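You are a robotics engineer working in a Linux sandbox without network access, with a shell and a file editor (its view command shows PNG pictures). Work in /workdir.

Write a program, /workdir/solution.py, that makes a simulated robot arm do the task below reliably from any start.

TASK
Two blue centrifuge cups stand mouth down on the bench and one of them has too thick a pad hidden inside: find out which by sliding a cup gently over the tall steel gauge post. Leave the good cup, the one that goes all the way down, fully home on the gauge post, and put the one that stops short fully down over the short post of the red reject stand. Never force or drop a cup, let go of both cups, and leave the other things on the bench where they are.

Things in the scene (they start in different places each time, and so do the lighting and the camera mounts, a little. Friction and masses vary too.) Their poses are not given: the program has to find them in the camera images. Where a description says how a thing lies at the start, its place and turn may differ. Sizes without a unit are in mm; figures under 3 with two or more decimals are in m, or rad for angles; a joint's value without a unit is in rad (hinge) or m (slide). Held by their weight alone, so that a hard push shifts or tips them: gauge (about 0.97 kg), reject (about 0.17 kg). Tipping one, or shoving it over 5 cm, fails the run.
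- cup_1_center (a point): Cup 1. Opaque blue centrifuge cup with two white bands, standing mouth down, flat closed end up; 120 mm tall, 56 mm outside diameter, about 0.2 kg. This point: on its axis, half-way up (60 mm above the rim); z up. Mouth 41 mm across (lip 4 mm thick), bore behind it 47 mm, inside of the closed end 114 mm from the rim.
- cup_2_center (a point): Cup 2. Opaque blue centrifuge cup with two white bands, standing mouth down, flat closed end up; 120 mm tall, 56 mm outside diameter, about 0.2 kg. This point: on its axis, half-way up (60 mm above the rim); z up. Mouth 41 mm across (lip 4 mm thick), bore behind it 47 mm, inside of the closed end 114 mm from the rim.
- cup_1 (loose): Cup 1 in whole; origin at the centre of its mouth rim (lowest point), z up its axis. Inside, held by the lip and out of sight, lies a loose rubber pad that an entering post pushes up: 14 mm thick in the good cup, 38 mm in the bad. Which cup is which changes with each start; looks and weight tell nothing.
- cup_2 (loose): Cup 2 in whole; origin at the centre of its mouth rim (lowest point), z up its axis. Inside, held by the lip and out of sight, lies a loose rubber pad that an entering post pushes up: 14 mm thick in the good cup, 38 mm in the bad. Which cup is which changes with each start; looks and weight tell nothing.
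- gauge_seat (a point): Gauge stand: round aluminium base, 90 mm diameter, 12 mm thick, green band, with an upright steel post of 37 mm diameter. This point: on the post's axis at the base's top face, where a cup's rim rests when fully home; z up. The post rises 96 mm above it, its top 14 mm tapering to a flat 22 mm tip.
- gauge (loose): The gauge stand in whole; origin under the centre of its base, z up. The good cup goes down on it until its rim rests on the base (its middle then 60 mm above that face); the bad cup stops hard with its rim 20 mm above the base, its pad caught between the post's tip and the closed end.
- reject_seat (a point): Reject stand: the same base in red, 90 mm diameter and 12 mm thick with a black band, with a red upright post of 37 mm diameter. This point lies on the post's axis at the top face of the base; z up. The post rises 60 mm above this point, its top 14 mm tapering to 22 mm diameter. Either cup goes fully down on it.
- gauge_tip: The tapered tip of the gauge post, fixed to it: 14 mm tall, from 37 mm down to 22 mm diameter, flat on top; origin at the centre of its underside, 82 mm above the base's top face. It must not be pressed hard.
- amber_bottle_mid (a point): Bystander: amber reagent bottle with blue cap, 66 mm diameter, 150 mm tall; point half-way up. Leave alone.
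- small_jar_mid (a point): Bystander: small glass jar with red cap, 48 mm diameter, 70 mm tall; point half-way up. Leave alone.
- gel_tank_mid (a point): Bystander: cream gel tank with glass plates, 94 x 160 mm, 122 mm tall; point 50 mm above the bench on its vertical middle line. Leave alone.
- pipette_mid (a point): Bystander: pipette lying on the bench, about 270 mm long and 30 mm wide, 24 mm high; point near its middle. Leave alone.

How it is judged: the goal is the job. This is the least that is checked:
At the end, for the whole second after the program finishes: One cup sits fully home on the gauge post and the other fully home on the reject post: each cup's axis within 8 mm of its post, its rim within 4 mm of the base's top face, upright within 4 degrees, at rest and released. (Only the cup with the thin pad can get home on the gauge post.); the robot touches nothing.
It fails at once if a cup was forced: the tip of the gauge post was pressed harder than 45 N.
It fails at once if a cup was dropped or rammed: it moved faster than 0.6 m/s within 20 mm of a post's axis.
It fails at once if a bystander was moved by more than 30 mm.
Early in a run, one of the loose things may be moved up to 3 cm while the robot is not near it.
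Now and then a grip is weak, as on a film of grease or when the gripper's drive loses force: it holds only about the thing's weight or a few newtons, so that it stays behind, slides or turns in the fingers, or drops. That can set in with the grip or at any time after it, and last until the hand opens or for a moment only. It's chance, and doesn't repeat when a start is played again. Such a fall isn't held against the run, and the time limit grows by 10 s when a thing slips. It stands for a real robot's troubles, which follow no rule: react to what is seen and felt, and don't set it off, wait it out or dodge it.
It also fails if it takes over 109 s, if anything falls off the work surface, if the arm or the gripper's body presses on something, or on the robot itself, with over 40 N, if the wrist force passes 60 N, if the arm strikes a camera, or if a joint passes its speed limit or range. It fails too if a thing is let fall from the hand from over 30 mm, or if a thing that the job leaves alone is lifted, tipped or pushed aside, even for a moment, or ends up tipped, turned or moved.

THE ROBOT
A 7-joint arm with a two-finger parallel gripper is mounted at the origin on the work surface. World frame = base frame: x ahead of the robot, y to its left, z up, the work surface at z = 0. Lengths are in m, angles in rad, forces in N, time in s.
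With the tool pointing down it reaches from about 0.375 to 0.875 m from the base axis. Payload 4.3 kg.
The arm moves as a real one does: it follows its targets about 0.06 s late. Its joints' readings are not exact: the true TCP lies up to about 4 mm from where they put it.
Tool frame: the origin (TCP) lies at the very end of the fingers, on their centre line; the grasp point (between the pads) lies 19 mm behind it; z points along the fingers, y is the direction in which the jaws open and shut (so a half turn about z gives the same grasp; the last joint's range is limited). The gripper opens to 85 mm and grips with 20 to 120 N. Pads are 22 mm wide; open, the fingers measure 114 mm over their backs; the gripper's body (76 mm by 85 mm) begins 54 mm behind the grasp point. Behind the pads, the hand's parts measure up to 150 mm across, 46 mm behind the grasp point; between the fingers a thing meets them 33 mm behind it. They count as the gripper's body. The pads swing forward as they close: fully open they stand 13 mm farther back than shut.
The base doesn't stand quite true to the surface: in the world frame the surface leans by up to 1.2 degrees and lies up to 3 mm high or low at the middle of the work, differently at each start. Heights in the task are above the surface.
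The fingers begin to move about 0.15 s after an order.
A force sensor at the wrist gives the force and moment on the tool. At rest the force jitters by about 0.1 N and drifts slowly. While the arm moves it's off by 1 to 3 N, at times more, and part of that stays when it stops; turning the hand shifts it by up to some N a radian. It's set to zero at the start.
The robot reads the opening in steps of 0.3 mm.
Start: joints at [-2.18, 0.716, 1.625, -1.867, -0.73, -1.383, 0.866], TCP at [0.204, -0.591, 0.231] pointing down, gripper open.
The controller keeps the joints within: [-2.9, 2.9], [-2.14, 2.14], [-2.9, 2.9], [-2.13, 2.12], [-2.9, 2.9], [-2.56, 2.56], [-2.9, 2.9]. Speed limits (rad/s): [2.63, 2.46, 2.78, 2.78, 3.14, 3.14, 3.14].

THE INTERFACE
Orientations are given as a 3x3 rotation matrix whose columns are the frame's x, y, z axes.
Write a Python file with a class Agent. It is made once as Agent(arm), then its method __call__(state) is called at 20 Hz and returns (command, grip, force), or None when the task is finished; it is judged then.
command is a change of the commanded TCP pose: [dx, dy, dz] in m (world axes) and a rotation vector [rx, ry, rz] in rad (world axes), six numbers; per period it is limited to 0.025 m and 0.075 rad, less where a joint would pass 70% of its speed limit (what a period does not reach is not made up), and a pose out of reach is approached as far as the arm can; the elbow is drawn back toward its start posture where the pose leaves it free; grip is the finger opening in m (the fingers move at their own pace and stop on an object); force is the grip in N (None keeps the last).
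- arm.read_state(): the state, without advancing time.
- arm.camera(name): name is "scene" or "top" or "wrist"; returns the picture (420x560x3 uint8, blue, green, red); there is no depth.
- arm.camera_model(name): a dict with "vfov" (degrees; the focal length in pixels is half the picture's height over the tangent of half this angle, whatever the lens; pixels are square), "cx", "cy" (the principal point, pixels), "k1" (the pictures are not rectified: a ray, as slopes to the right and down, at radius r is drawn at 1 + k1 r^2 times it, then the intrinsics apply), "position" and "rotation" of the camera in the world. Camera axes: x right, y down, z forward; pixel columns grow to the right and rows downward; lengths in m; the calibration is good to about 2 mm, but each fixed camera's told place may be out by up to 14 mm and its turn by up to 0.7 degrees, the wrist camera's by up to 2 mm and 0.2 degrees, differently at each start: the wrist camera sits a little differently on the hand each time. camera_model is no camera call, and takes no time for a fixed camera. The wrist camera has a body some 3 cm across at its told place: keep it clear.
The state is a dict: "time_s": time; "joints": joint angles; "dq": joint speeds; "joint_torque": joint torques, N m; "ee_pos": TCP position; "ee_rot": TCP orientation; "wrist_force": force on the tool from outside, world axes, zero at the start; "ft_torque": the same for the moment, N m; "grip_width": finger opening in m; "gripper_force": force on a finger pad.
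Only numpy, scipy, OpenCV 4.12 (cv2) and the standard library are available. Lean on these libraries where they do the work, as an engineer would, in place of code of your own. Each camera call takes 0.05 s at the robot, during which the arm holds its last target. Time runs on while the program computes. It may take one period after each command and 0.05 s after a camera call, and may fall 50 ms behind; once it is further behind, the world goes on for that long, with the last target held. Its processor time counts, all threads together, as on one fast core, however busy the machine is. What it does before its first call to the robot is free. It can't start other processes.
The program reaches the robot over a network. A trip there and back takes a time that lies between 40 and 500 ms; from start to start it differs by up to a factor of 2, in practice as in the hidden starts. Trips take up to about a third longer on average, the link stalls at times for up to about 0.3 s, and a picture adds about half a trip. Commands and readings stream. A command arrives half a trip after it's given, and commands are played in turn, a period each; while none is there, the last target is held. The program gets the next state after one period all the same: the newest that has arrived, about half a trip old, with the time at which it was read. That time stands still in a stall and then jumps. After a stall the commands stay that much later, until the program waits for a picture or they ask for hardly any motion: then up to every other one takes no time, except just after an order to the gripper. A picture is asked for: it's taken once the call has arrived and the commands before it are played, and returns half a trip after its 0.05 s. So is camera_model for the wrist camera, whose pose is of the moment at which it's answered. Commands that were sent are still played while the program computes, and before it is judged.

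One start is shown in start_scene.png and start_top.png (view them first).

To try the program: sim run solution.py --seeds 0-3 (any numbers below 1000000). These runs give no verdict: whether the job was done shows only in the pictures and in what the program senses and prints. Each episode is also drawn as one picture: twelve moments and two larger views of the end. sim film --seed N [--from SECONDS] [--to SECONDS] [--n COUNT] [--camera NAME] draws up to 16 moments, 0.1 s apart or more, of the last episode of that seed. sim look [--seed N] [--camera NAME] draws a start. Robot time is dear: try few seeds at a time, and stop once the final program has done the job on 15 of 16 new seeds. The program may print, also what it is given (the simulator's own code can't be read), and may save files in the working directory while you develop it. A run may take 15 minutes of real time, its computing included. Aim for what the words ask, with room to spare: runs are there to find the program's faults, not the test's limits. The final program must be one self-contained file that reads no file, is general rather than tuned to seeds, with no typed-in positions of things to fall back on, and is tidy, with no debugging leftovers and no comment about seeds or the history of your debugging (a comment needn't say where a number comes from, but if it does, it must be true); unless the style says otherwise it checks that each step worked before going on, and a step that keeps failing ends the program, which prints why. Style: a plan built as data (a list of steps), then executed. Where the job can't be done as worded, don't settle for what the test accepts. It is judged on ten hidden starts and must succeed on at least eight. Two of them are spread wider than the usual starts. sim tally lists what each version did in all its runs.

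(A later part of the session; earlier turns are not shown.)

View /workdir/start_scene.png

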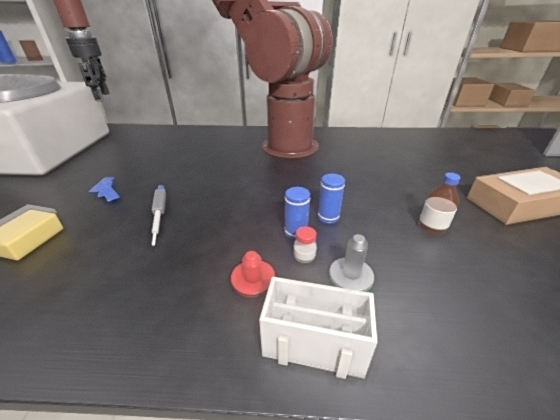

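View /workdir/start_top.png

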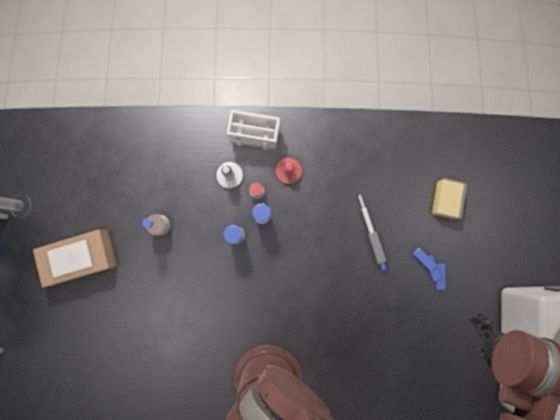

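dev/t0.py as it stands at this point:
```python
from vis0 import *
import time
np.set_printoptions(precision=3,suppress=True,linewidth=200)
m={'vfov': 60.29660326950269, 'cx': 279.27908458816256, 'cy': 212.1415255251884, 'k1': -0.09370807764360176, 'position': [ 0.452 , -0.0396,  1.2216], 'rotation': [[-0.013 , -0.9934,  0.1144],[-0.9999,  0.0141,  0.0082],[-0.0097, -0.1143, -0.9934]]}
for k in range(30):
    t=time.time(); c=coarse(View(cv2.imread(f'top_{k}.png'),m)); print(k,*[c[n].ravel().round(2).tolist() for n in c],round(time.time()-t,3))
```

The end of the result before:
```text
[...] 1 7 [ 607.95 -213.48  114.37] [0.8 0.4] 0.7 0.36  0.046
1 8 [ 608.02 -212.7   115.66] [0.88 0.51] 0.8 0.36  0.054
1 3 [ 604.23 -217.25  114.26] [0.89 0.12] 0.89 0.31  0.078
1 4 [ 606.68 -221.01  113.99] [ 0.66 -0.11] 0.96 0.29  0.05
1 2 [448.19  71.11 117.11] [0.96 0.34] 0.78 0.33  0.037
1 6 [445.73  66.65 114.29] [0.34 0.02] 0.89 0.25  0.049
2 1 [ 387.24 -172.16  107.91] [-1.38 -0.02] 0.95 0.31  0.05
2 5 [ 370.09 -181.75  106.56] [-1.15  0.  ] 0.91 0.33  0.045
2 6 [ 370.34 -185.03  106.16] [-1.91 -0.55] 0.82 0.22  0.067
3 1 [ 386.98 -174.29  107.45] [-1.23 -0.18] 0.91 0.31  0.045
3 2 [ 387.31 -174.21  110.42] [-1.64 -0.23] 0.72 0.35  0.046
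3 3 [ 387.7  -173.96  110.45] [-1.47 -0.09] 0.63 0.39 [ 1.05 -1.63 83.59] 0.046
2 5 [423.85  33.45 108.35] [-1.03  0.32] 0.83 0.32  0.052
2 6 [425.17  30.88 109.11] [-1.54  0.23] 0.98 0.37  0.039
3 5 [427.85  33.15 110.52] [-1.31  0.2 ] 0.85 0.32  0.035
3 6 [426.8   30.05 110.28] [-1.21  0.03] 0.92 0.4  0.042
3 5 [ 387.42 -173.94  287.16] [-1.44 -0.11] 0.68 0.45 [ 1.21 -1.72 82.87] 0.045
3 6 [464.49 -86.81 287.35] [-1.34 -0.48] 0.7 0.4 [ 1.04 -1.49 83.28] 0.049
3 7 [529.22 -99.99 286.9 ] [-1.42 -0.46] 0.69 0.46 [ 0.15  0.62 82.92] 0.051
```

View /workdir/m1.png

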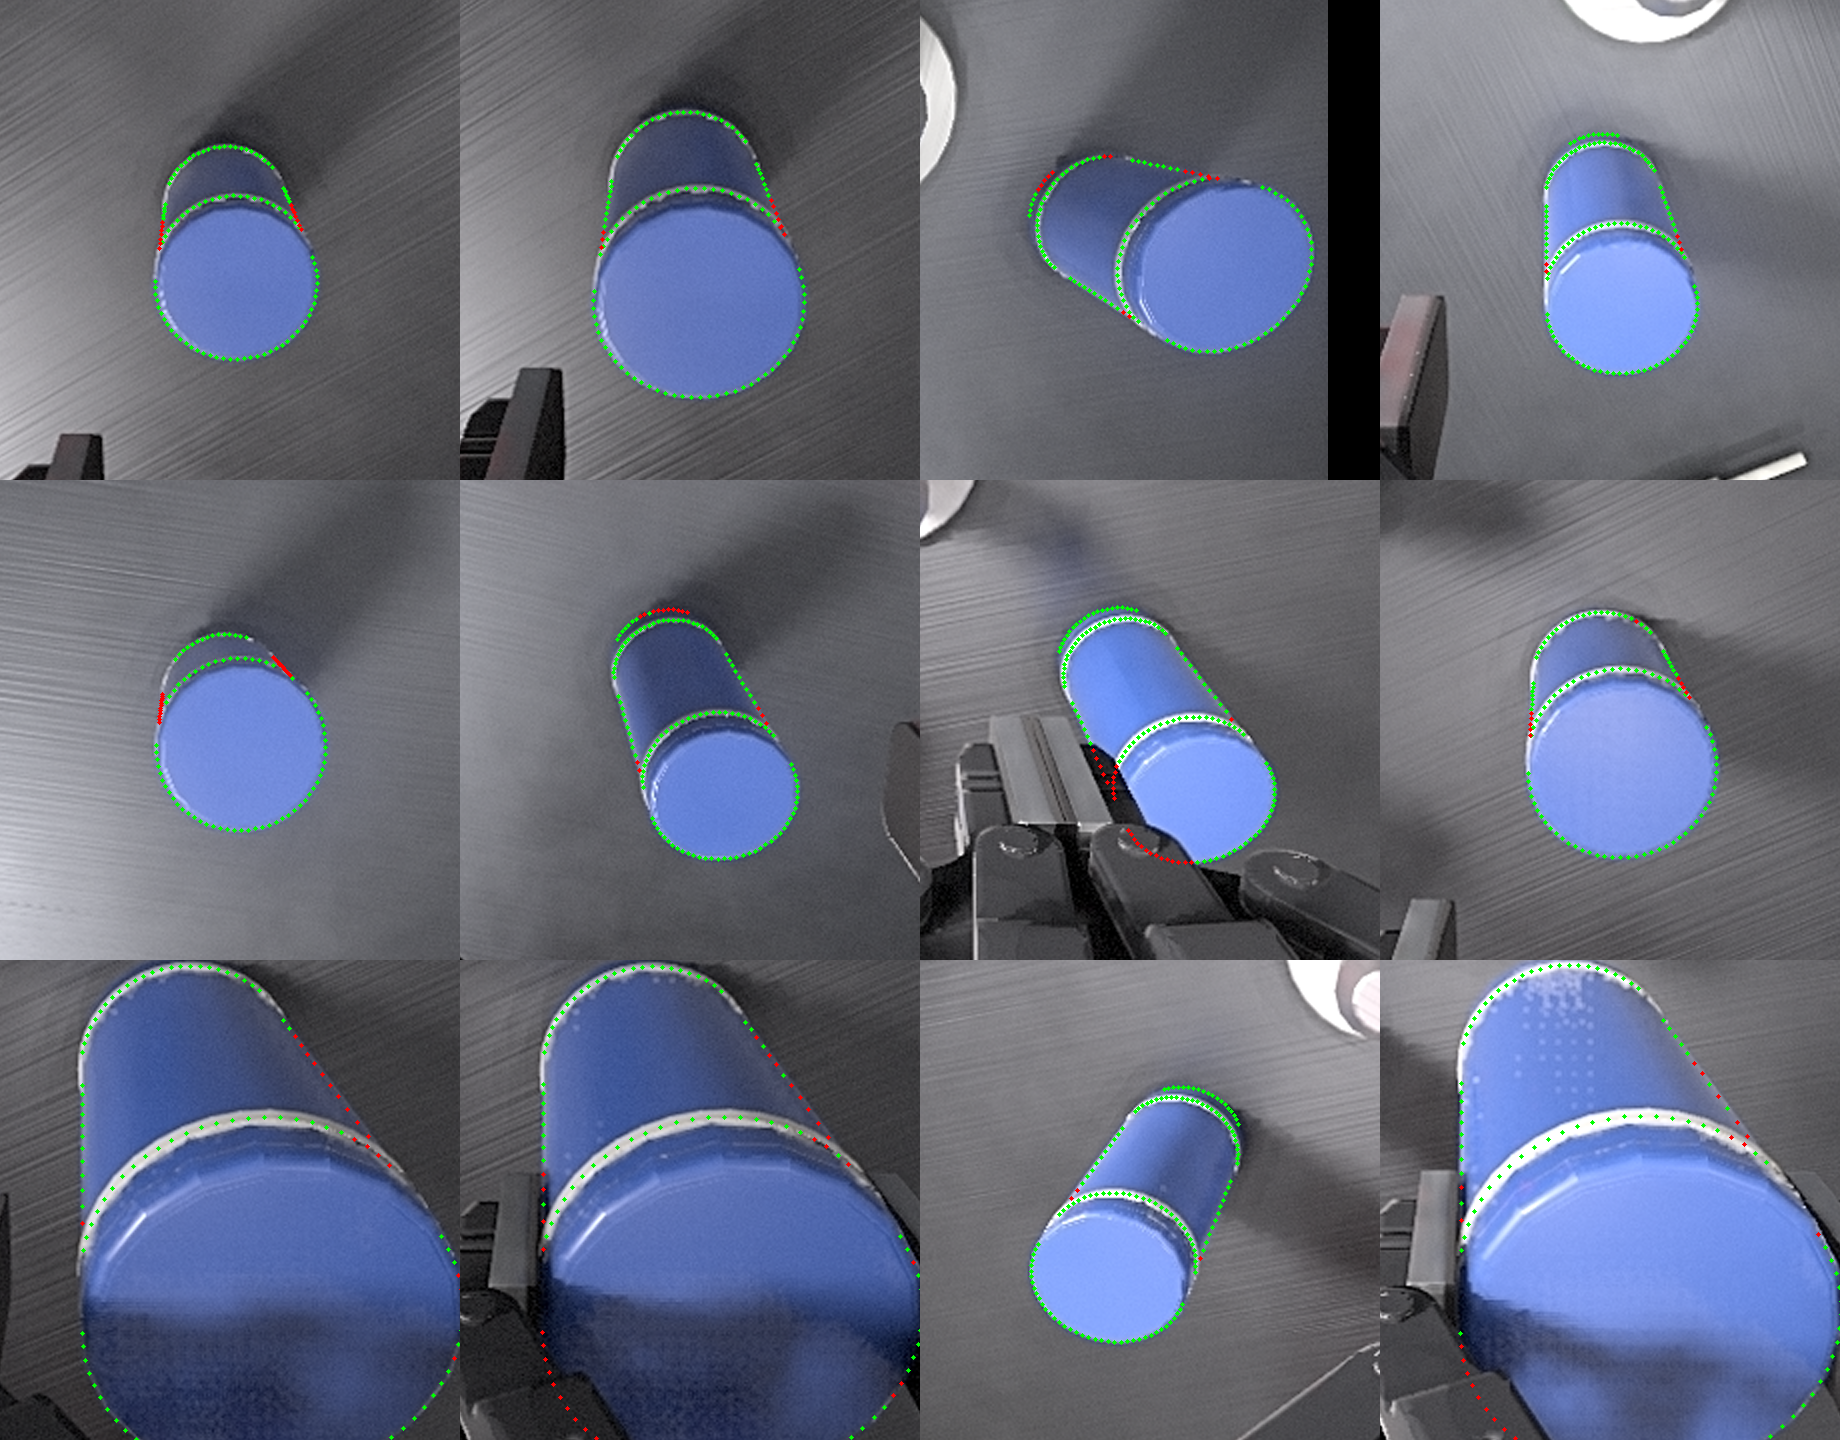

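```bash
cd /workdir; cat > solution.py <<'E'
"""Sort two centrifuge cups by trying them on a gauge post.

The top camera gives the rough layout. The wrist camera then measures each cup
and stand by fitting its known shape to the picture. A cup is lowered quickly
while it is clear of anything that could stop it, and creeps, watching the
wrist force, through the few millimetres where it may touch down.

make_plan() lists the steps that are left; Job.run() executes them, and plans
afresh when a step fails or finds out something new. Units: m, rad, N, s.
"""
from collections import Counter
from dataclasses import dataclass
from typing import Callable, NamedTuple, Optional

import cv2
import numpy as np
from scipy.spatial.transform import Rotation

UP = np.array([0.0, 0.0, 1.0])

# The things on the bench
CUP_RADIUS, CUP_HEIGHT = 0.028, 0.120
CUP_END_RADIUS = 0.0277  # the closed end's edge is rounded
BAND_HEIGHTS, BAND_RADIUS, BAND_HALF_WIDTH = (0.015, 0.107), 0.0283, 0.002
BASE_RADIUS, BASE_HEIGHT = 0.045, 0.012
POST_RADIUS, TIP_RADIUS = 0.0185, 0.011
GAUGE_POST, REJECT_POST = 0.096, 0.060
BAD_STOP = 0.020  # the bad cup's rim stops this far above the gauge's base
TANK_HALF_SIZE, TANK_HEIGHT = np.array([0.080, 0.047]), 0.122

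# The arm
PERIOD = 0.05
TURN_RATE = 1.1
ELBOW_RANGE, ELBOW_SPEED = 0.61, 0.07  # the elbow swings fast as the tool comes in closer than this
FREE_SPEED, CARRY_SPEED, LIFT_SPEED = 0.45, 0.20, 0.12
SLIDE_SPEED, APPROACH_SPEED, CREEP_SPEED = 0.07, 0.03, 0.002

# The hand
OPEN, SHUT, GRIP_FORCE = 0.080, 0.040, 25.0
GRIP_DEPTH = 0.038  # of the TCP below the cup's closed end
HELD_WIDTH = (0.051, 0.060)

# The job
HOVER_HEIGHT = 0.195  # of the TCP, for looking at a cup and for travelling empty
CARRY_HEIGHT = 0.170  # of a carried cup's rim
STAND_VIEW_OFFSET = 0.065  # holding back this far, a carried cup does not hide the stand
CREEP_MARGIN = 0.0035  # creep from this far above an expected stop to this far below
TOUCH_FORCE, BUMP_FORCE = 2.5, 8.0
HEIGHT_TOLERANCE = 0.006
MAX_TRIES = 3


class StepFailed(Exception):
    pass


# ---------------------------------------------------------------- geometry

def unit(vectors):
    return vectors / np.linalg.norm(vectors, axis=-1, keepdims=True)


def circle(count):
    angles = np.linspace(0, 2 * np.pi, count, endpoint=False)
    return np.c_[np.cos(angles), np.sin(angles), np.zeros(count)]


def heading(yaw):
    return np.array([np.cos(yaw), np.sin(yaw), 0.0])


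def swing(start, end):
    """The smallest rotation that takes one direction to another."""
    return Rotation.align_vectors([end], [start])[0]


@dataclass
class Axis:
    """The pose of a round thing: the middle of a cup's rim or of a stand's seat, and its 'up'."""
    origin: np.ndarray
    direction: np.ndarray

    def at(self, height):
        return self.origin + height * self.direction

    def height_of(self, point):
        return (point - self.origin) @ self.direction

    def distance_to(self, point):
        return np.linalg.norm(point - self.at(self.height_of(point)))

    def angle_to(self, direction):
        return np.arccos(np.clip(self.direction @ direction, -1, 1))

    def frame(self):
        """Three unit vectors as rows, the last along the axis."""
        first = unit(np.cross(self.direction, UP if abs(self.direction[2]) < 0.7 else heading(0)))
        return np.array([first, np.cross(self.direction, first), self.direction])

    def from_frame(self, position, rotation):
        return Axis(position + rotation @ self.origin, rotation @ self.direction)

    def into_frame(self, position, rotation):
        return Axis((self.origin - position) @ rotation, self.direction @ rotation)


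# A tool pose is [x, y, z, yaw, tilt about x, tilt about y]; untilted, the tool points down.

def upright_pose(point, height, yaw):
    return np.array([point[0], point[1], height, yaw, 0.0, 0.0])


def tool_rotation(pose):
    down = np.column_stack([heading(pose[3]), heading(pose[3] - np.pi / 2), -UP])
    return Rotation.from_rotvec([pose[4], pose[5], 0]).as_matrix() @ down


def tool_pose(position, rotation, near_yaw):
    tilt = swing(UP, -rotation[:, 2])
    x, y, _ = tilt.inv().apply(rotation[:, 0])
    yaw = near_yaw + np.angle(complex(x, y) * np.exp(-1j * near_yaw))
    return np.r_[position, yaw, tilt.as_rotvec()[:2]]


def raised(pose, height):
    """The same pose, at least this high."""
    return np.r_[pose[:2], max(pose[2], height), pose[3:]]


# ------------------------------------------------------------------ vision

BLUE, RED, PALE, BRIGHT = range(4)


class View:
    """A picture, as the four colour measures above, with the camera that took it."""

    def __init__(self, image, model):
        b, g, r = cv2.split(image.astype(np.float32))
        self.colours = cv2.merge([b - np.maximum(g, r), r - np.maximum(g, b), np.minimum(np.minimum(b, g), r), r])
        self.size = np.array(image.shape[1::-1])
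        self.position, self.rotation = np.array(model["position"]), np.array(model["rotation"])
        self.focal = image.shape[0] / 2 / np.tan(np.radians(model["vfov"]) / 2)
        self.centre, self.k1 = np.array([model["cx"], model["cy"]]), model["k1"]

    def project(self, points):
        local = (points - self.position) @ self.rotation
        slopes = local[..., :2] / np.maximum(local[..., 2:], 1e-3)
        return self.centre + self.focal * slopes * (1 + self.k1 * (slopes ** 2).sum(-1, keepdims=True))

    def sample(self, pixels):
        return cv2.remap(self.colours, pixels.astype(np.float32), None, cv2.INTER_LINEAR,
                         borderMode=cv2.BORDER_REPLICATE)


class Plane:
    """A view redrawn on a level grid, in which to search for shapes of known size."""
    BORDER = 0.11

    def __init__(self, view, height, centre, half_size, cell):
        self.cell, self.border = cell, int(self.BORDER / cell)
        counts = (np.broadcast_to(half_size, 2) / cell).astype(int) + self.border
        x, y = np.meshgrid(*(c + cell * np.arange(-n, n + 1) for c, n in zip(centre, counts)), indexing="ij")
        grid = np.dstack([x, y, np.full_like(x, height)])
        self.colours = cv2.GaussianBlur(view.sample(view.project(grid)), (0, 0), 0.7)
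        self.points = self._shifted(grid, np.zeros(2))

    def _shifted(self, image, offset):
        i, j = self.border + np.round(offset[:2] / self.cell).astype(int)
        return image[i:i + image.shape[0] - 2 * self.border, j:j + image.shape[1] - 2 * self.border]

    def outline_score(self, colour, points, normals):
        """For each place: how evenly the colour drops across this outline, from inside to outside."""
        image = np.ascontiguousarray(self.colours[..., colour])
        gaps = 1.7 * self.cell * normals
        drops = (self._shifted(image, p - gap) - self._shifted(image, p + gap) for p, gap in zip(points, gaps))
        return sum(np.sqrt(np.maximum(drop, 0)) for drop in drops) / len(points)

    def discs(self, colour, radius, count=1):
        """The centres of the most convincing discs, best first."""
        score = self.outline_score(colour, radius * circle(16), circle(16))
        centres = []
        for _ in range(count):
            i, j = np.unravel_index(score.argmax(), score.shape)
            centres.append(self.points[i, j])
            cv2.circle(score, (int(j), int(i)), int(0.04 / self.cell), 0, -1)
        return centres

    def rectangle(self, colour, half_size):
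        """Points round the most convincing rectangle."""
        normals = np.repeat(circle(4), 5, axis=0)
        spread = np.tile(np.linspace(-0.9, 0.9, 5), 4)[:, None] * np.cross(UP, normals)
        points = (normals + spread) * np.r_[half_size, 0]
        options = []
        for angle in np.radians(np.arange(0, 180, 6)):
            turn = Rotation.from_rotvec(angle * UP)
            score = self.outline_score(colour, turn.apply(points), turn.apply(normals))
            options.append((score.max(), self.points.reshape(-1, 3)[score.argmax()] + turn.apply(points)))
        return max(options, key=lambda option: option[0])[1]


def cup_overlap(view, pose):
    """How well the blue of the picture fills a cup's silhouette and stays out of its surroundings (0..1)."""
    ring = CUP_RADIUS * circle(24) @ pose.frame()
    hull = cv2.convexHull(np.round(view.project(np.vstack([pose.origin + ring, pose.at(CUP_HEIGHT) + ring])))
                          .astype(np.int32))
    inside = cv2.fillConvexPoly(np.zeros(view.size[::-1], np.uint8), hull, 1)
    around = cv2.polylines(inside.copy(), [hull], True, 1, max(1, int(0.5 * np.sqrt(inside.sum()))))
    blue = (view.colours[..., BLUE] > 18) & (around > 0)
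    return (blue & (inside > 0)).sum() / max(1, (blue | (inside > 0)).sum())


def marks(points, tangents, across, colour, stripe=False):
    """Model points to look for: edges, where the colour drops along `across`, or stripes of that half-width."""
    count = len(points)
    return np.c_[points, np.broadcast_to(tangents, (count, 3)), np.broadcast_to(across, (count, 3)),
                 np.full(count, colour), np.full(count, stripe)]


def cup_marks(eye):
    """The silhouette and the white bands of a cup as seen from `eye`, in the cup's frame."""
    radial = circle(72)
    along = np.cross(UP, radial)
    facing = radial @ eye - CUP_RADIUS
    parts = []
    for radius, height, outward in ((CUP_END_RADIUS, CUP_HEIGHT, 1), (CUP_RADIUS, 0.0, -1)):
        end_seen = outward * (eye[2] - height) > 0
        seen = facing < 0 if end_seen else facing > 0.3 * abs(eye[2] - height)
        parts.append(marks(radius * radial[seen] + height * UP, along[seen],
                           radial[seen] if end_seen else outward * UP, BLUE))
    for height in BAND_HEIGHTS:
        seen = facing > 0.06 * abs(eye[2] - height)
        across = BAND_HALF_WIDTH * np.sign(height - eye[2]) * UP + (BAND_RADIUS - CUP_RADIUS) * radial[seen]
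        parts.append(marks(BAND_RADIUS * radial[seen] + height * UP, along[seen], across, PALE, stripe=True))
    distance = np.hypot(*eye[:2])
    if distance > 1.5 * CUP_RADIUS:
        for sign in (-1, 1):
            side = heading(np.arctan2(eye[1], eye[0]) + sign * np.arccos(CUP_RADIUS / distance))
            parts.append(marks(CUP_RADIUS * side + np.outer(np.linspace(0.025, 0.09, 12), UP), UP, side, BLUE))
    return np.vstack(parts)


def stand_marks(post_height, colour):
    """The edges of a stand's base and of its post's flat tip, in the seat's frame."""
    rings = ((BASE_RADIUS, 0.0, circle(72)), (TIP_RADIUS, post_height, circle(24)))
    return np.vstack([marks(radius * radial + height * UP, np.cross(UP, radial), radial, colour)
                      for radius, height, radial in rings])


def find_marks(view, pixels, normals, colours, half_widths, reach):
    """Search `reach` pixels along each normal; return the offsets of the marks and which were found."""
    fine, flank = 4, 6  # samples per pixel; samples averaged on either side of a mark
    half = np.round(half_widths * fine).astype(int)[:, None]
    extent = reach * fine + half.max() + flank + 1
    lines = pixels[:, None] + ((np.arange(-extent, extent) + 0.5) / fine)[:, None] * normals[:, None]
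    sideways = (normals[:, ::-1] * [1, -1])[:, None]
    samples = sum(view.sample(lines + k * sideways) for k in (-1.5, 0, 1.5)) / 3
    total = np.cumsum(samples[np.arange(len(pixels)), :, colours], axis=1)
    centres = np.arange(-reach * fine, reach * fine + 1)

    def mean(start, end):
        low, high = (np.take_along_axis(total, extent - 1 + centres + k, axis=1) for k in (start, end))
        return (high - low) / np.maximum(end - start, 1)

    before, middle, after = mean(-half - flank, -half), mean(-half, half), mean(half, half + flank)
    stripe = np.minimum(middle - (before + after) / 2, 2 * (middle - np.maximum(before, after)))
    contrast = np.where(half > 0, stripe, before - after)
    best = contrast.argmax(axis=1)
    in_picture = ((pixels > 3) & (pixels < view.size - 4)).all(axis=1)
    return centres[best] / fine, in_picture & (contrast.max(axis=1) > 6) & (best > 0) & (best < len(centres) - 1)


def fit(view, model, guess, lean=0.02):
    """Refine a pose so that the model's marks fall on the picture's. Returns it and the share that match."""
    pose = guess
    prior = np.diag([1 / 0.03] * 3 + [1 / lean] * 2)
    for reach in (10, 5, 3, 2):
        frame = pose.frame()
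        table = model(frame @ (view.position - pose.origin))
        arms, tangents, across = (table[:, k:k + 3] @ frame for k in (0, 3, 6))
        points = pose.origin + arms
        pixels = view.project(points)
        motions = (tangents, across, *np.eye(3), np.cross(frame[0], arms), np.cross(frame[1], arms))
        flows = np.array([(view.project(points + 1e-4 * motion) - pixels) / 1e-4 for motion in motions])
        normals = unit(flows[0] + 1e-9)[:, ::-1] * [1, -1]
        widths = (flows[1] * normals).sum(axis=1)
        normals[widths < 0] *= -1
        half_widths = table[:, 10] * np.clip(abs(widths), 0.75, 10)
        offsets, found = find_marks(view, pixels, normals, table[:, 9].astype(int), half_widths, reach)
        jacobian = (flows[2:] * normals).sum(axis=2).T
        pull = prior @ np.r_[0, 0, 0, frame[:2] @ np.cross(pose.direction, guess.direction)]
        change = np.zeros(5)
        for scale in np.maximum(reach / np.array([1, 2, 3, 4, 4]), 0.7):
            weights = found / (1 + ((offsets - jacobian @ change) / scale) ** 2)
            change = np.linalg.lstsq(np.vstack([jacobian * weights[:, None], prior]),
                                     np.r_[offsets * weights, pull], rcond=None)[0]
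        pose = Axis(pose.origin + change[:3], Rotation.from_rotvec(change[3:] @ frame[:2]).apply(pose.direction))
    return pose, np.mean(found & (abs(offsets - jacobian @ change) < 1.3))


def best_cup_fit(view, guesses, enough, lean=0.02):
    """Fit a cup from each guess in turn until one matches well enough; otherwise return the best."""
    best = None, -1.0
    for guess in guesses:
        best = max(best, fit(view, cup_marks, guess, lean), key=lambda result: result[1])
        if best[1] >= enough:
            break
    return best


# ------------------------------------------------------------------ motion

def timed_leg(start, end, speed):
    """Poses along one leg and the time each takes. Long legs arc round the robot's base."""
    share = np.linspace(0, 1, 41)
    poses = start + np.outer(share, end - start)
    if np.linalg.norm(end[:2] - start[:2]) > 0.12:
        a, b = complex(*start[:2]), complex(*end[:2])
        arc = (abs(a) + share * (abs(b) - abs(a))) * np.exp(1j * (np.angle(a) + share * np.angle(b / a)))
        poses[:, :2] = np.c_[arc.real, arc.imag]
    steps = np.diff(poses, axis=0)
    reach = np.linalg.norm(poses[:, :3], axis=1)
    times = np.max([np.linalg.norm(steps[:, :3], axis=1) / speed,
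                    np.linalg.norm(steps[:, 3:], axis=1) / TURN_RATE,
                    -np.diff(reach) * (reach[1:] < ELBOW_RANGE) / ELBOW_SPEED], axis=0)
    return poses[1:], times + 1e-6


def trajectory(start, legs):
    """One pose a period through the (pose, speed) legs, with starts, stops and corners smoothed."""
    poses, times = [start[None]], [[0.0]]
    for end, speed in legs:
        leg_poses, leg_times = timed_leg(poses[-1][-1], end, speed)
        poses.append(leg_poses)
        times.append(leg_times)
    poses, times = np.vstack(poses), np.cumsum(np.concatenate(times))
    window = np.hanning(11)[1:-1]
    pad = (len(window) - 1) * PERIOD
    ticks = np.arange(PERIOD - pad, times[-1] + pad + PERIOD, PERIOD)
    return np.transpose([np.convolve(np.interp(ticks, times, values), window / window.sum(), "valid")
                         for values in poses.T])


class Robot:
    """The arm, hand and cameras. Motions are generators that yield one command a period."""

    def __init__(self, arm, state):
        self.arm, self.state = arm, state
        self.target = tool_pose(*self.tool, 0.0)
        self.opening = OPEN
        self.holding = False
        self.wrist_model = arm.camera_model("wrist")
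        position, rotation = self.tool
        self.camera_position = (self.wrist_model["position"] - position) @ rotation
        self.camera_rotation = rotation.T @ self.wrist_model["rotation"]

    @property
    def tool(self):
        return np.array(self.state["ee_pos"]), np.array(self.state["ee_rot"])

    @property
    def lifting_force(self):
        return self.state["wrist_force"][2]

    def command(self, pose):
        turn = Rotation.from_matrix(tool_rotation(pose) @ tool_rotation(self.target).T).as_rotvec()
        change, self.target = np.r_[pose[:3] - self.target[:3], turn], pose
        yield change, self.opening, GRIP_FORCE
        if self.holding and self.state["grip_width"] < HELD_WIDTH[0]:
            self.holding = False
            raise StepFailed("the cup slipped out of the fingers")

    def wait_until(self, condition, timeout):
        for _ in range(round(timeout / PERIOD)):
            yield from self.command(self.target)
            if condition():
                return True
        return False

    def move(self, *legs):
        for pose in trajectory(self.target, legs):
            yield from self.command(pose)

    def descend(self, *legs):
        """Move, but back off and fail if the hand or its cup runs into something."""
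        unloaded = self.lifting_force
        for pose in trajectory(self.target, legs):
            yield from self.command(pose)
            if self.lifting_force - unloaded > BUMP_FORCE:
                yield from self.command(raised(self.target, min(self.tool[0][2] + 0.002, self.target[2] + 0.02)))
                raise StepFailed("ran into something on the way down")

    def creep(self, end):
        """Go very slowly down to a pose. Returns whether it touched down, in which case the load is eased off."""
        start = self.target
        count = int(np.ceil(np.linalg.norm(end[:3] - start[:3]) / (CREEP_SPEED * PERIOD)))
        remaining = list(np.linspace(end, start, count, endpoint=False))
        forces, stamp, patience = [self.lifting_force], None, 1.0
        while patience > 0 and (remaining or self.tool[0][2] > end[2] + 0.0005):
            fresh, stamp = self.state["time_s"] != stamp, self.state["time_s"]
            patience -= 0 if remaining else PERIOD
            yield from self.command(remaining.pop() if remaining and fresh else self.target)
            if self.lifting_force - np.median(forces) > TOUCH_FORCE:
                yield from self.command(raised(self.target, self.tool[0][2] + 0.0004))
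                return True
            forces.append(self.lifting_force)
        return False

    def settle(self):
        """Wait for the arm to arrive. If it stays well short, take where it is as the target."""
        def miss():
            return np.linalg.norm(self.tool[0] - self.target[:3])

        yield from self.wait_until(lambda: miss() < 0.0012 and np.abs(self.state["dq"]).max() < 0.02, 1.3)
        if miss() > 0.005 and np.abs(self.state["dq"]).max() < 0.02:
            self.target = tool_pose(*self.tool, self.target[3])

    def close_hand(self):
        self.opening = SHUT
        yield from self.wait_until(lambda: self.state["gripper_force"] > 0.6 * GRIP_FORCE
                                   and self.state["grip_width"] < HELD_WIDTH[1], 1.6)
        width, force = self.state["grip_width"], self.state["gripper_force"]
        if not HELD_WIDTH[0] < width < HELD_WIDTH[1] or force < 0.6 * GRIP_FORCE:
            raise StepFailed(f"no firm grip on the cup ({width * 1000:.0f} mm, {force:.0f} N)")
        self.holding = True

    def open_hand(self):
        self.opening, self.holding = OPEN, False
        if not (yield from self.wait_until(lambda: self.state["grip_width"] > OPEN - 0.012, 2.0)):
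            raise StepFailed("the hand did not open")

    def fixed_view(self, name):
        return View(self.arm.camera(name), self.arm.camera_model(name))

    def wrist_view(self):
        image = self.arm.camera("wrist")
        self.state = self.arm.read_state()
        position, rotation = self.tool
        return View(image, dict(self.wrist_model, position=position + rotation @ self.camera_position,
                                rotation=rotation @ self.camera_rotation))

    def steady_view(self):
        """A wrist picture whose pose can be trusted, as the arm stood still while it was taken."""
        for _ in range(MAX_TRIES):
            yield from self.settle()
            before = self.tool[0]
            view = self.wrist_view()
            if np.linalg.norm(self.tool[0] - before) < 0.001:
                break
        return view


# --------------------------------------------------------------- the plan

@dataclass(eq=False)
class Stand:
    name: str
    post_height: float
    first_stop: float  # the highest a cup's rim can come to a stop above the seat
    disc_colour: int
    edge_colour: int
    seat: Optional[Axis] = None


@dataclass(eq=False)
class Cup:
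    name: str
    pose: Axis  # where it was last known to rest
    belongs_on: Optional[Stand] = None  # known once either cup has been gauged
    in_hand: Optional[Axis] = None  # its pose in the tool frame while it is held
    located: bool = False
    home: bool = False


class Step(NamedTuple):
    action: Callable
    things: tuple = ()

    def __str__(self):
        return f"{self.action.__name__}({', '.join(thing.name for thing in self.things)})"


REPLAN = "replan"  # returned by a step whose finding changes what is left to do


def make_plan(job):
    """The steps that are left, assuming that a cup not yet gauged turns out good."""
    if not job.cups:
        return [Step(Job.survey)]
    steps = []
    free = [job.gauge, job.reject]
    for cup in job.cups:
        stand = cup.belongs_on or free[0]
        free.remove(stand)
        if cup.home:
            continue
        if cup.in_hand is None:
            if not cup.located:
                steps.append(Step(Job.locate, (cup,)))
            steps += [Step(Job.grasp, (cup,)), Step(Job.try_weight, (cup,))]
        steps += [Step(Job.lift, (cup,)), Step(Job.carry, (cup, stand)), Step(Job.slide_on, (cup, stand))]
        if stand is job.gauge:
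            steps.append(Step(Job.gauge_depth, (cup,)))
        steps += [Step(Job.seat, (cup, stand)), Step(Job.let_go, (cup,)), Step(Job.inspect, (cup, stand))]
    return steps


class Job:
    """What is known about the bench, and the steps. Each step checks its result or raises StepFailed."""

    def __init__(self, robot):
        self.robot = robot
        self.gauge = Stand("gauge", GAUGE_POST, BAD_STOP, PALE, PALE)
        self.reject = Stand("reject stand", REJECT_POST, 0.0, RED, BRIGHT)
        self.cups = []
        self.bystanders = []  # (point, radius)

    def run(self):
        failures = Counter()
        plan = make_plan(self)
        while plan:
            step = plan.pop(0)
            try:
                outcome = yield from step.action(self, *step.things)
            except StepFailed as reason:
                failures[step] += 1
                print(f"{self.robot.state['time_s']:.1f} s: {step} failed: {reason}")
                if failures[step] == MAX_TRIES:
                    print(f"Giving up: {step} failed {MAX_TRIES} times, last because: {reason}")
                    return
                self.forget_loose_cup()
                outcome = REPLAN
            if outcome is REPLAN:
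                plan = make_plan(self)
        print("Done: the good cup is home on the gauge and the bad cup on the reject stand.")

    # Steps

    def survey(self):
        """Find everything roughly in the top camera."""
        yield from self.robot.command(self.robot.target)
        view = self.robot.fixed_view("top")
        low, high = (Plane(view, z, (0.6, 0.0), (0.33, 0.55), 0.003) for z in (BASE_HEIGHT, CUP_HEIGHT))
        blue = [Axis(point - CUP_HEIGHT * UP, UP) for point in high.discs(BLUE, CUP_RADIUS, 5)]
        blue.sort(key=lambda pose: -cup_overlap(view, pose))
        if cup_overlap(view, blue[1]) < 0.5:
            raise StepFailed("the top camera does not show two cups")
        for stand in (self.gauge, self.reject):
            stand.seat = Axis(low.discs(stand.disc_colour, BASE_RADIUS)[0], UP)
        cups = sorted(blue[:2], key=lambda pose: np.linalg.norm(pose.origin - self.robot.target[:3]))
        self.cups = [Cup("first cup", cups[0]), Cup("second cup", cups[1])]
        self.bystanders = [(point, 0.008) for point in high.rectangle(PALE, TANK_HALF_SIZE)]
        for colour, cap_radius, height, radius in ((BLUE, 0.016, 0.150, 0.033), (RED, 0.022, 0.070, 0.024)):
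            caps = Plane(view, height, (0.6, 0.0), (0.33, 0.55), 0.003).discs(colour, cap_radius, 5)
            known = [cup.pose for cup in self.cups] + [self.reject.seat]
            caps = [cap for cap in caps if all(pose.distance_to(cap) > 0.05 for pose in known)]
            self.bystanders += [(cap, radius) for cap in caps[:1]]
        return REPLAN

    def locate(self, cup):
        """Measure a cup from above with the hand open, and note if it sits on a post."""
        robot = self.robot
        yield from robot.open_hand()
        for _ in range(MAX_TRIES):
            yaw = self.clear_yaw(cup.pose.origin, cup)
            hover = upright_pose(cup.pose.origin + 0.01 * heading(yaw), HOVER_HEIGHT + max(0, cup.pose.origin[2]), yaw)
            yield from robot.move((raised(robot.target, HOVER_HEIGHT), LIFT_SPEED), (hover, FREE_SPEED))
            view = yield from robot.steady_view()
            top = cup.pose.at(CUP_HEIGHT)
            ends = Plane(view, top[2], top, 0.07, 0.002).discs(BLUE, CUP_RADIUS, 2)
            guesses = [Axis(end - CUP_HEIGHT * UP, UP) for end in ends if not self.is_other_cup(end, cup)]
            pose, match = best_cup_fit(view, guesses, 0.6)
            if match < 0.4:
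                break
            cup.pose, cup.located = pose, match > 0.55 and pose.distance_to(hover[:3]) < 0.045
            if cup.located:
                return self.note_resting_place(cup)
        raise StepFailed("the cup is not to be seen where it was expected")

    def grasp(self, cup):
        robot = self.robot
        cup.located = False
        yaw = self.clear_yaw(cup.pose.origin, cup)
        grip = Axis(np.array([0, 0, CUP_HEIGHT - GRIP_DEPTH]), -UP)
        above, down = (self.aligned_pose(grip, cup.pose, height, yaw) for height in (GRIP_DEPTH + 0.03, 0))
        yield from robot.descend((above, LIFT_SPEED), (down, 0.09))
        yield from robot.close_hand()
        cup.in_hand = grip
        self.check_grip(cup, robot.wrist_view())

    def try_weight(self, cup):
        """Lift the cup just clear, and put it back if it does not come along."""
        robot = self.robot
        start, before = robot.target, cup.in_hand
        yield from robot.move((raised(start, start[2] + 0.010), 0.05))
        self.check_grip(cup, robot.wrist_view())
        slid = cup.in_hand.origin[2] - before.origin[2]
        if slid > 0.003:
            yield from robot.move((raised(start, start[2] + min(slid + 0.002, 0.010)), APPROACH_SPEED))
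            yield from robot.open_hand()
            raise StepFailed(f"the cup slid {slid * 1000:.0f} mm in the fingers")

    def lift(self, cup):
        """Raise the cup along its own axis, which also takes it off a post."""
        robot = self.robot
        pose = cup.in_hand.from_frame(robot.target[:3], tool_rotation(robot.target))
        rise = (CARRY_HEIGHT - pose.origin[2]) * pose.direction
        yield from robot.move((robot.target + np.r_[rise, 0, 0, 0], LIFT_SPEED))

    def carry(self, cup, stand):
        """Bring the cup next to a stand, and measure both in one picture."""
        robot = self.robot
        for _ in range(MAX_TRIES):
            yaw = self.clear_yaw(stand.seat.origin, cup, stand)
            beside = stand.seat.origin - STAND_VIEW_OFFSET * heading(yaw)
            yield from robot.move((upright_pose(beside, robot.target[2], yaw), CARRY_SPEED))
            view = yield from robot.steady_view()
            self.check_grip(cup, view)
            centre = Plane(view, BASE_HEIGHT, stand.seat.origin, 0.07, 0.002).discs(stand.disc_colour, BASE_RADIUS)[0]
            seat, match = fit(view, lambda eye: stand_marks(stand.post_height, stand.edge_colour), Axis(centre, UP))
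            if match < 0.3 or abs(seat.origin[2] - BASE_HEIGHT) > 0.025:
                break
            stand.seat = seat
            if match > 0.8 and seat.angle_to(UP) < np.radians(3):
                return
        raise StepFailed(f"the {stand.name} is not to be seen where it was expected")

    def slide_on(self, cup, stand):
        """Put the cup's mouth over the post, stopping while a fallen cup would still be below the fingers."""
        robot = self.robot
        height = stand.seat.height_of(self.rim(cup))
        yield from robot.move((self.pose_on(cup, stand, height), LIFT_SPEED))
        yield from robot.descend((self.pose_on(cup, stand, stand.post_height + 0.01), LIFT_SPEED),
                                 (self.pose_on(cup, stand, stand.first_stop + GRIP_DEPTH + 0.004), SLIDE_SPEED))
        self.check_grip(cup, robot.wrist_view())
        if stand.seat.distance_to(self.rim(cup)) > 0.008:
            raise StepFailed("the cup is not in line with the post")

    def gauge_depth(self, cup):
        """Feel for the bad cup's stop, then see how far down the cup itself has got."""
        touched = yield from self.feel_for_stop(cup, self.gauge, BAD_STOP)
        self.check_grip(cup, self.robot.wrist_view())
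        height = self.gauge.seat.height_of(self.rim(cup))
        if touched and abs(height - BAD_STOP) < HEIGHT_TOLERANCE:
            self.sort(cup, self.reject)
            return REPLAN
        if height > BAD_STOP - CREEP_MARGIN + 0.0015:
            yield from self.robot.open_hand()
            raise StepFailed(f"the cup is {height * 1000:.0f} mm up the post, but no stop was felt")

    def seat(self, cup, stand):
        touched = yield from self.feel_for_stop(cup, stand, 0.0)
        height = stand.seat.height_of(self.rim(cup))
        if touched and abs(height) > HEIGHT_TOLERANCE:
            raise StepFailed(f"the cup stopped {height * 1000:.0f} mm above the seat")

    def let_go(self, cup):
        cup.pose, cup.in_hand = cup.in_hand.from_frame(*self.robot.tool), None
        yield from self.robot.open_hand()

    def inspect(self, cup, stand):
        outcome = yield from self.locate(cup)
        if not cup.home:
            raise StepFailed(f"the cup is not fully home on the {stand.name}")
        return outcome

    # Helpers

    def rim(self, cup):
        return cup.in_hand.from_frame(*self.robot.tool).origin

    def aligned_pose(self, in_hand, axis, height, yaw):
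        """The tool pose that holds a cup in line with an axis, its rim at this height along it."""
        rotation = tool_rotation(upright_pose(axis.origin, 0, yaw))
        rotation = swing(rotation @ in_hand.direction, axis.direction).as_matrix() @ rotation
        return tool_pose(axis.at(height) - rotation @ in_hand.origin, rotation, yaw)

    def pose_on(self, cup, stand, height):
        return self.aligned_pose(cup.in_hand, stand.seat, height, self.robot.target[3])

    def feel_for_stop(self, cup, stand, stop):
        """Slide the cup on down the post through the height where it may stop. Returns whether it did."""
        robot = self.robot
        start = robot.target
        height = stand.seat.height_of(cup.in_hand.from_frame(start[:3], tool_rotation(start)).origin)
        above, below = (start + np.r_[(stop + margin - height) * stand.seat.direction, 0, 0, 0]
                        for margin in (CREEP_MARGIN, -CREEP_MARGIN))
        yield from robot.descend((above, APPROACH_SPEED))
        return (yield from robot.creep(below))

    def check_grip(self, cup, view):
        """Measure how the cup sits in the fingers, where it may have slid or turned."""
        pads = np.array([0, 0, -0.02])
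        guesses = [cup.in_hand]
        for angle in np.radians([0, 8, -8, 16, -16]):
            direction = Rotation.from_rotvec([0, angle, 0]).apply(-UP)
            guesses += [Axis(pads - (CUP_HEIGHT - depth + 0.02) * direction, direction)
                        for depth in np.arange(0.050, 0.005, -0.007)]
        tool = self.robot.tool
        pose, match = best_cup_fit(view, [guess.from_frame(*tool) for guess in guesses], 0.58, lean=0.1)
        if match < 0.45:
            raise StepFailed("the cup is not to be seen in the fingers")
        cup.in_hand = pose.into_frame(*tool)

    def forget_loose_cup(self):
        """A cup that is no longer gripped has to be looked for, starting under the hand."""
        for cup in self.cups:
            if cup.in_hand is not None and not self.robot.holding:
                cup.pose, cup.in_hand = Axis(self.rim(cup) * [1, 1, 0], UP), None

    def is_other_cup(self, point, cup):
        return any(other.pose.distance_to(point) < min(0.045, cup.pose.distance_to(point))
                   for other in self.cups if other is not cup)

    def sort(self, cup, stand):
        """Record the gauge's verdict on one cup, which settles where both belong."""
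        for each in self.cups:
            each.belongs_on = stand if each is cup else (self.gauge if stand is self.reject else self.reject)

    def note_resting_place(self, cup):
        """A cup that rests on a post by its own weight shows whether it is good, and whether it is home."""
        for stand in (self.gauge, self.reject):
            if stand.seat.distance_to(cup.pose.origin) > 0.03:
                continue
            down = stand.seat.height_of(cup.pose.origin) < BAD_STOP / 2
            if stand is self.gauge:
                self.sort(cup, self.gauge if down else self.reject)
            cup.home = down and cup.belongs_on is stand and cup.pose.angle_to(stand.seat.direction) < np.radians(4)
            return REPLAN

    def clear_yaw(self, point, *ignored):
        """The turn of the hand that keeps its fingers well clear of the neighbours, with little turning."""
        obstacles = list(self.bystanders)
        obstacles += [(cup.pose.origin, CUP_RADIUS) for cup in self.cups if cup not in ignored]
        obstacles += [(stand.seat.origin, POST_RADIUS) for stand in (self.gauge, self.reject)
                      if stand not in ignored and stand.seat.distance_to(point) > 0.03]
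        offsets = np.array([(centre - point)[:2] for centre, _ in obstacles])
        radii = np.array([radius for _, radius in obstacles])
        current, radial = self.robot.target[3], np.arctan2(point[1], point[0])

        def merit(yaw):
            jaws = heading(yaw + np.pi / 2)[:2]
            nearest = np.clip(offsets @ jaws, -0.055, 0.055)[:, None] * jaws
            gap = (np.linalg.norm(offsets - nearest, axis=1) - radii).min() - 0.02
            return min(gap, 0.035) - 0.004 * abs(yaw - current) - 0.002 * abs(yaw - radial)

        options = radial + np.radians(np.arange(-90, 91, 10))
        return max([np.clip(current, options[0], options[-1]), *options], key=merit)


class Agent:
    def __init__(self, arm):
        self.arm = arm
        self.robot = self.commands = None

    def __call__(self, state):
        if self.robot is None:
            self.robot = Robot(self.arm, state)
            self.commands = Job(self.robot).run()
        self.robot.state = state
        return next(self.commands, None)
E
cat > dev/wrap.py <<'E'

# ---- development logging
import pickle, os, time as _t, builtins
np.set_printoptions(precision=1,suppress=True,linewidth=170)
LOG=dict(states=[],shots=[],events=[]); CUR=['']; RB=[None]
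_vi=View.__init__
def _vinit(s,image,model):
    _vi(s,image,model); LOG['shots'].append((CUR[0],image,dict(model),dict(RB[0].state)))
View.__init__=_vinit
def _now(): return RB[0].state['time_s']
def _wrap(name):
    f=getattr(Job,name)
    def g(s,*a):
        CUR[0]=name; RB[0]=s.robot; JB[0]=s; t=_now(); n=len(LOG['states']); LOG['events'].append((t,n,name)); NOTE.clear()
        try: return (yield from f(s,*a))
        finally:
            F=np.array([x[0]['wrist_force'] for x in LOG['states'][n:]] or [[0,0,0]])
            print(f'{t:5.1f} {name:11s} Fz {F[:,2].min():5.1f}..{F[:,2].max():5.1f} Fxy {np.linalg.norm(F[:,:2],axis=1).max():4.1f} |',' '.join(NOTE))
    g.__name__=name; setattr(Job,name,g)
NOTE=[]; JB=[None]
for n in 'survey locate grasp try_weight lift carry slide_on gauge_depth seat let_go inspect search stand_up'.split():
    if hasattr(Job,n): _wrap(n)
_fit=fit
def fit(view,model,guess,*a,**k):
    p,m=_fit(view,model,guess,*a,**k)
    if len(NOTE)<4:
        h=p.into_frame(*RB[0].tool)
        if RB[0].holding and model is cup_marks: NOTE.append(f'hand{h.origin*1000}{np.degrees(h.direction[:2])}q{m:.2f}')
        else: NOTE.append(f'{p.origin*1000}{np.degrees(p.direction[:2])}q{m:.2f}')
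    return p,m
_ffs=Job.feel_for_stop
def _feel(s,cup,stand,stop):
    r=yield from _ffs(s,cup,stand,stop)
    NOTE.append(f'TOUCH={r} {stand.name[:3]} err={(stand.seat.height_of(s.rim(cup))-stop)*1000:.1f}'); return r
Job.feel_for_stop=_feel
_A=Agent
class Agent(_A):
    def __call__(s,st):
        try: c=super().__call__(st)
        except Exception:
            import traceback; print(traceback.format_exc()); c=None
        if c is not None and 'INJECT' in globals(): c=INJECT(s,st,c)
        LOG['states'].append((dict(st),s.robot.target.copy(),CUR[0]))
        if c is None or len(LOG['states'])%100==0:
            if not hasattr(s,'fn'): s.fn=f'/workdir/dev/runs/{_t.time_ns()%10**13//10**3}.pkl'; print(s.fn)
            pickle.dump(LOG,open(s.fn,'wb')) if c is None else None
        return c
E
mkdir -p dev/runs; cat > dev/t4.py <<'E'
import sys; sys.path.insert(0,'/workdir')
from solution import *
import time
m={'vfov': 60.29660326950269, 'cx': 279.27908458816256, 'cy': 212.1415255251884, 'k1': -0.09370807764360176, 'position': [ 0.452 , -0.0396,  1.2216], 'rotation': [[-0.013 , -0.9934,  0.1144],[-0.9999,  0.0141,  0.0082],[-0.0097, -0.1143, -0.9934]]}
out=[]
for k in range(30):
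    im=cv2.imread(f'top_{k}.png'); v=View(im,m)
    class R:
        target=np.array([.2,-.59,.23,-1.24,0,0])
        def command(s,p): yield 0
        def fixed_view(s,n): return v
    j=Job(R()); t=time.time(); list(j.survey()); t=time.time()-t
    high=Plane(v,.12,(.6,0),(.33,.55),.003)
    print(k,round(t,2),np.round(sorted([cup_overlap(v,Axis(p-.12*UP,UP)) for p in high.discs(BLUE,.028,5)])[::-1],2))
    def c(p,r,col): cv2.polylines(im,[v.project(p+r*circle(20)).round().astype(np.int32)],True,col,1)
    for p,r in j.bystanders: c(p,r,(0,255,255))
    for p,col in [(q.pose.at(.12),(255,255,0)) for q in j.cups]+[(j.gauge.seat.at(.12),(0,255,0)),(j.reject.seat.at(.12),(255,0,255))]:
        y=j.clear_yaw(p,*[q for q in j.cups if q.pose.distance_to(p)<.01]); d=.07*heading(y+np.pi/2)
        cv2.polylines(im,[v.project(np.array([p-d,p+d])).round().astype(np.int32)],False,col,2)
    out.append(im[100:310,110:470])
cv2.imwrite('../m1.png',np.vstack([np.hstack(out[k:k+5]) for k in range(0,30,5)]))
E
cd dev; python3 t4.py
```

View /workdir/m1.png

```text
0 0.47 [0.85 0.76 0.49 0.43 0.23]
1 0.48 [0.91 0.8  0.47 0.42 0.23]
2 0.37 [0.83 0.79 0.49 0.45 0.33]
3 0.39 [0.91 0.89 0.48 0.4  0.21]
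4 0.44 [0.9  0.84 0.47 0.42 0.23]
5 0.45 [0.85 0.78 0.48 0.42 0.  ]
6 0.42 [0.87 0.83 0.48 0.45 0.24]
7 0.49 [0.8  0.75 0.46 0.43 0.26]
8 0.37 [0.91 0.83 0.49 0.43 0.2 ]
9 0.38 [0.89 0.84 0.49 0.43 0.18]
10 0.41 [0.83 0.79 0.49 0.43 0.22]
11 0.38 [0.87 0.81 0.49 0.45 0.25]
12 0.39 [0.82 0.82 0.48 0.41 0.23]
13 0.39 [0.86 0.77 0.48 0.43 0.  ]
14 0.42 [0.84 0.8  0.48 0.44 0.23]
15 0.38 [0.78 0.78 0.49 0.46 0.24]
16 0.39 [0.8  0.79 0.35 0.24 0.  ]
17 0.37 [0.81 0.77 0.48 0.43 0.33]
18 0.39 [0.82 0.81 0.48 0.45 0.26]
19 0.4 [0.85 0.8  0.46 0.27 0.2 ]
20 0.37 [0.87 0.77 0.48 0.42 0.23]
21 0.44 [0.85 0.81 0.5  0.43 0.21]
22 0.38 [0.84 0.82 0.42 0.39 0.26]
23 0.35 [0.87 0.79 0.47 0.44 0.22]
24 0.44 [0.91 0.83 0.48 0.42 0.34]
25 0.38 [0.88 0.87 0.48 0.44 0.31]
26 0.4 [0.85 0.79 0.46 0.37 0.21]
27 0.39 [0.86 0.83 0.48 0.46 0.34]
28 0.4 [0.88 0.86 0.49 0.43 0.22]
29 0.4 [0.8  0.78 0.42 0.39 0.2 ]
```

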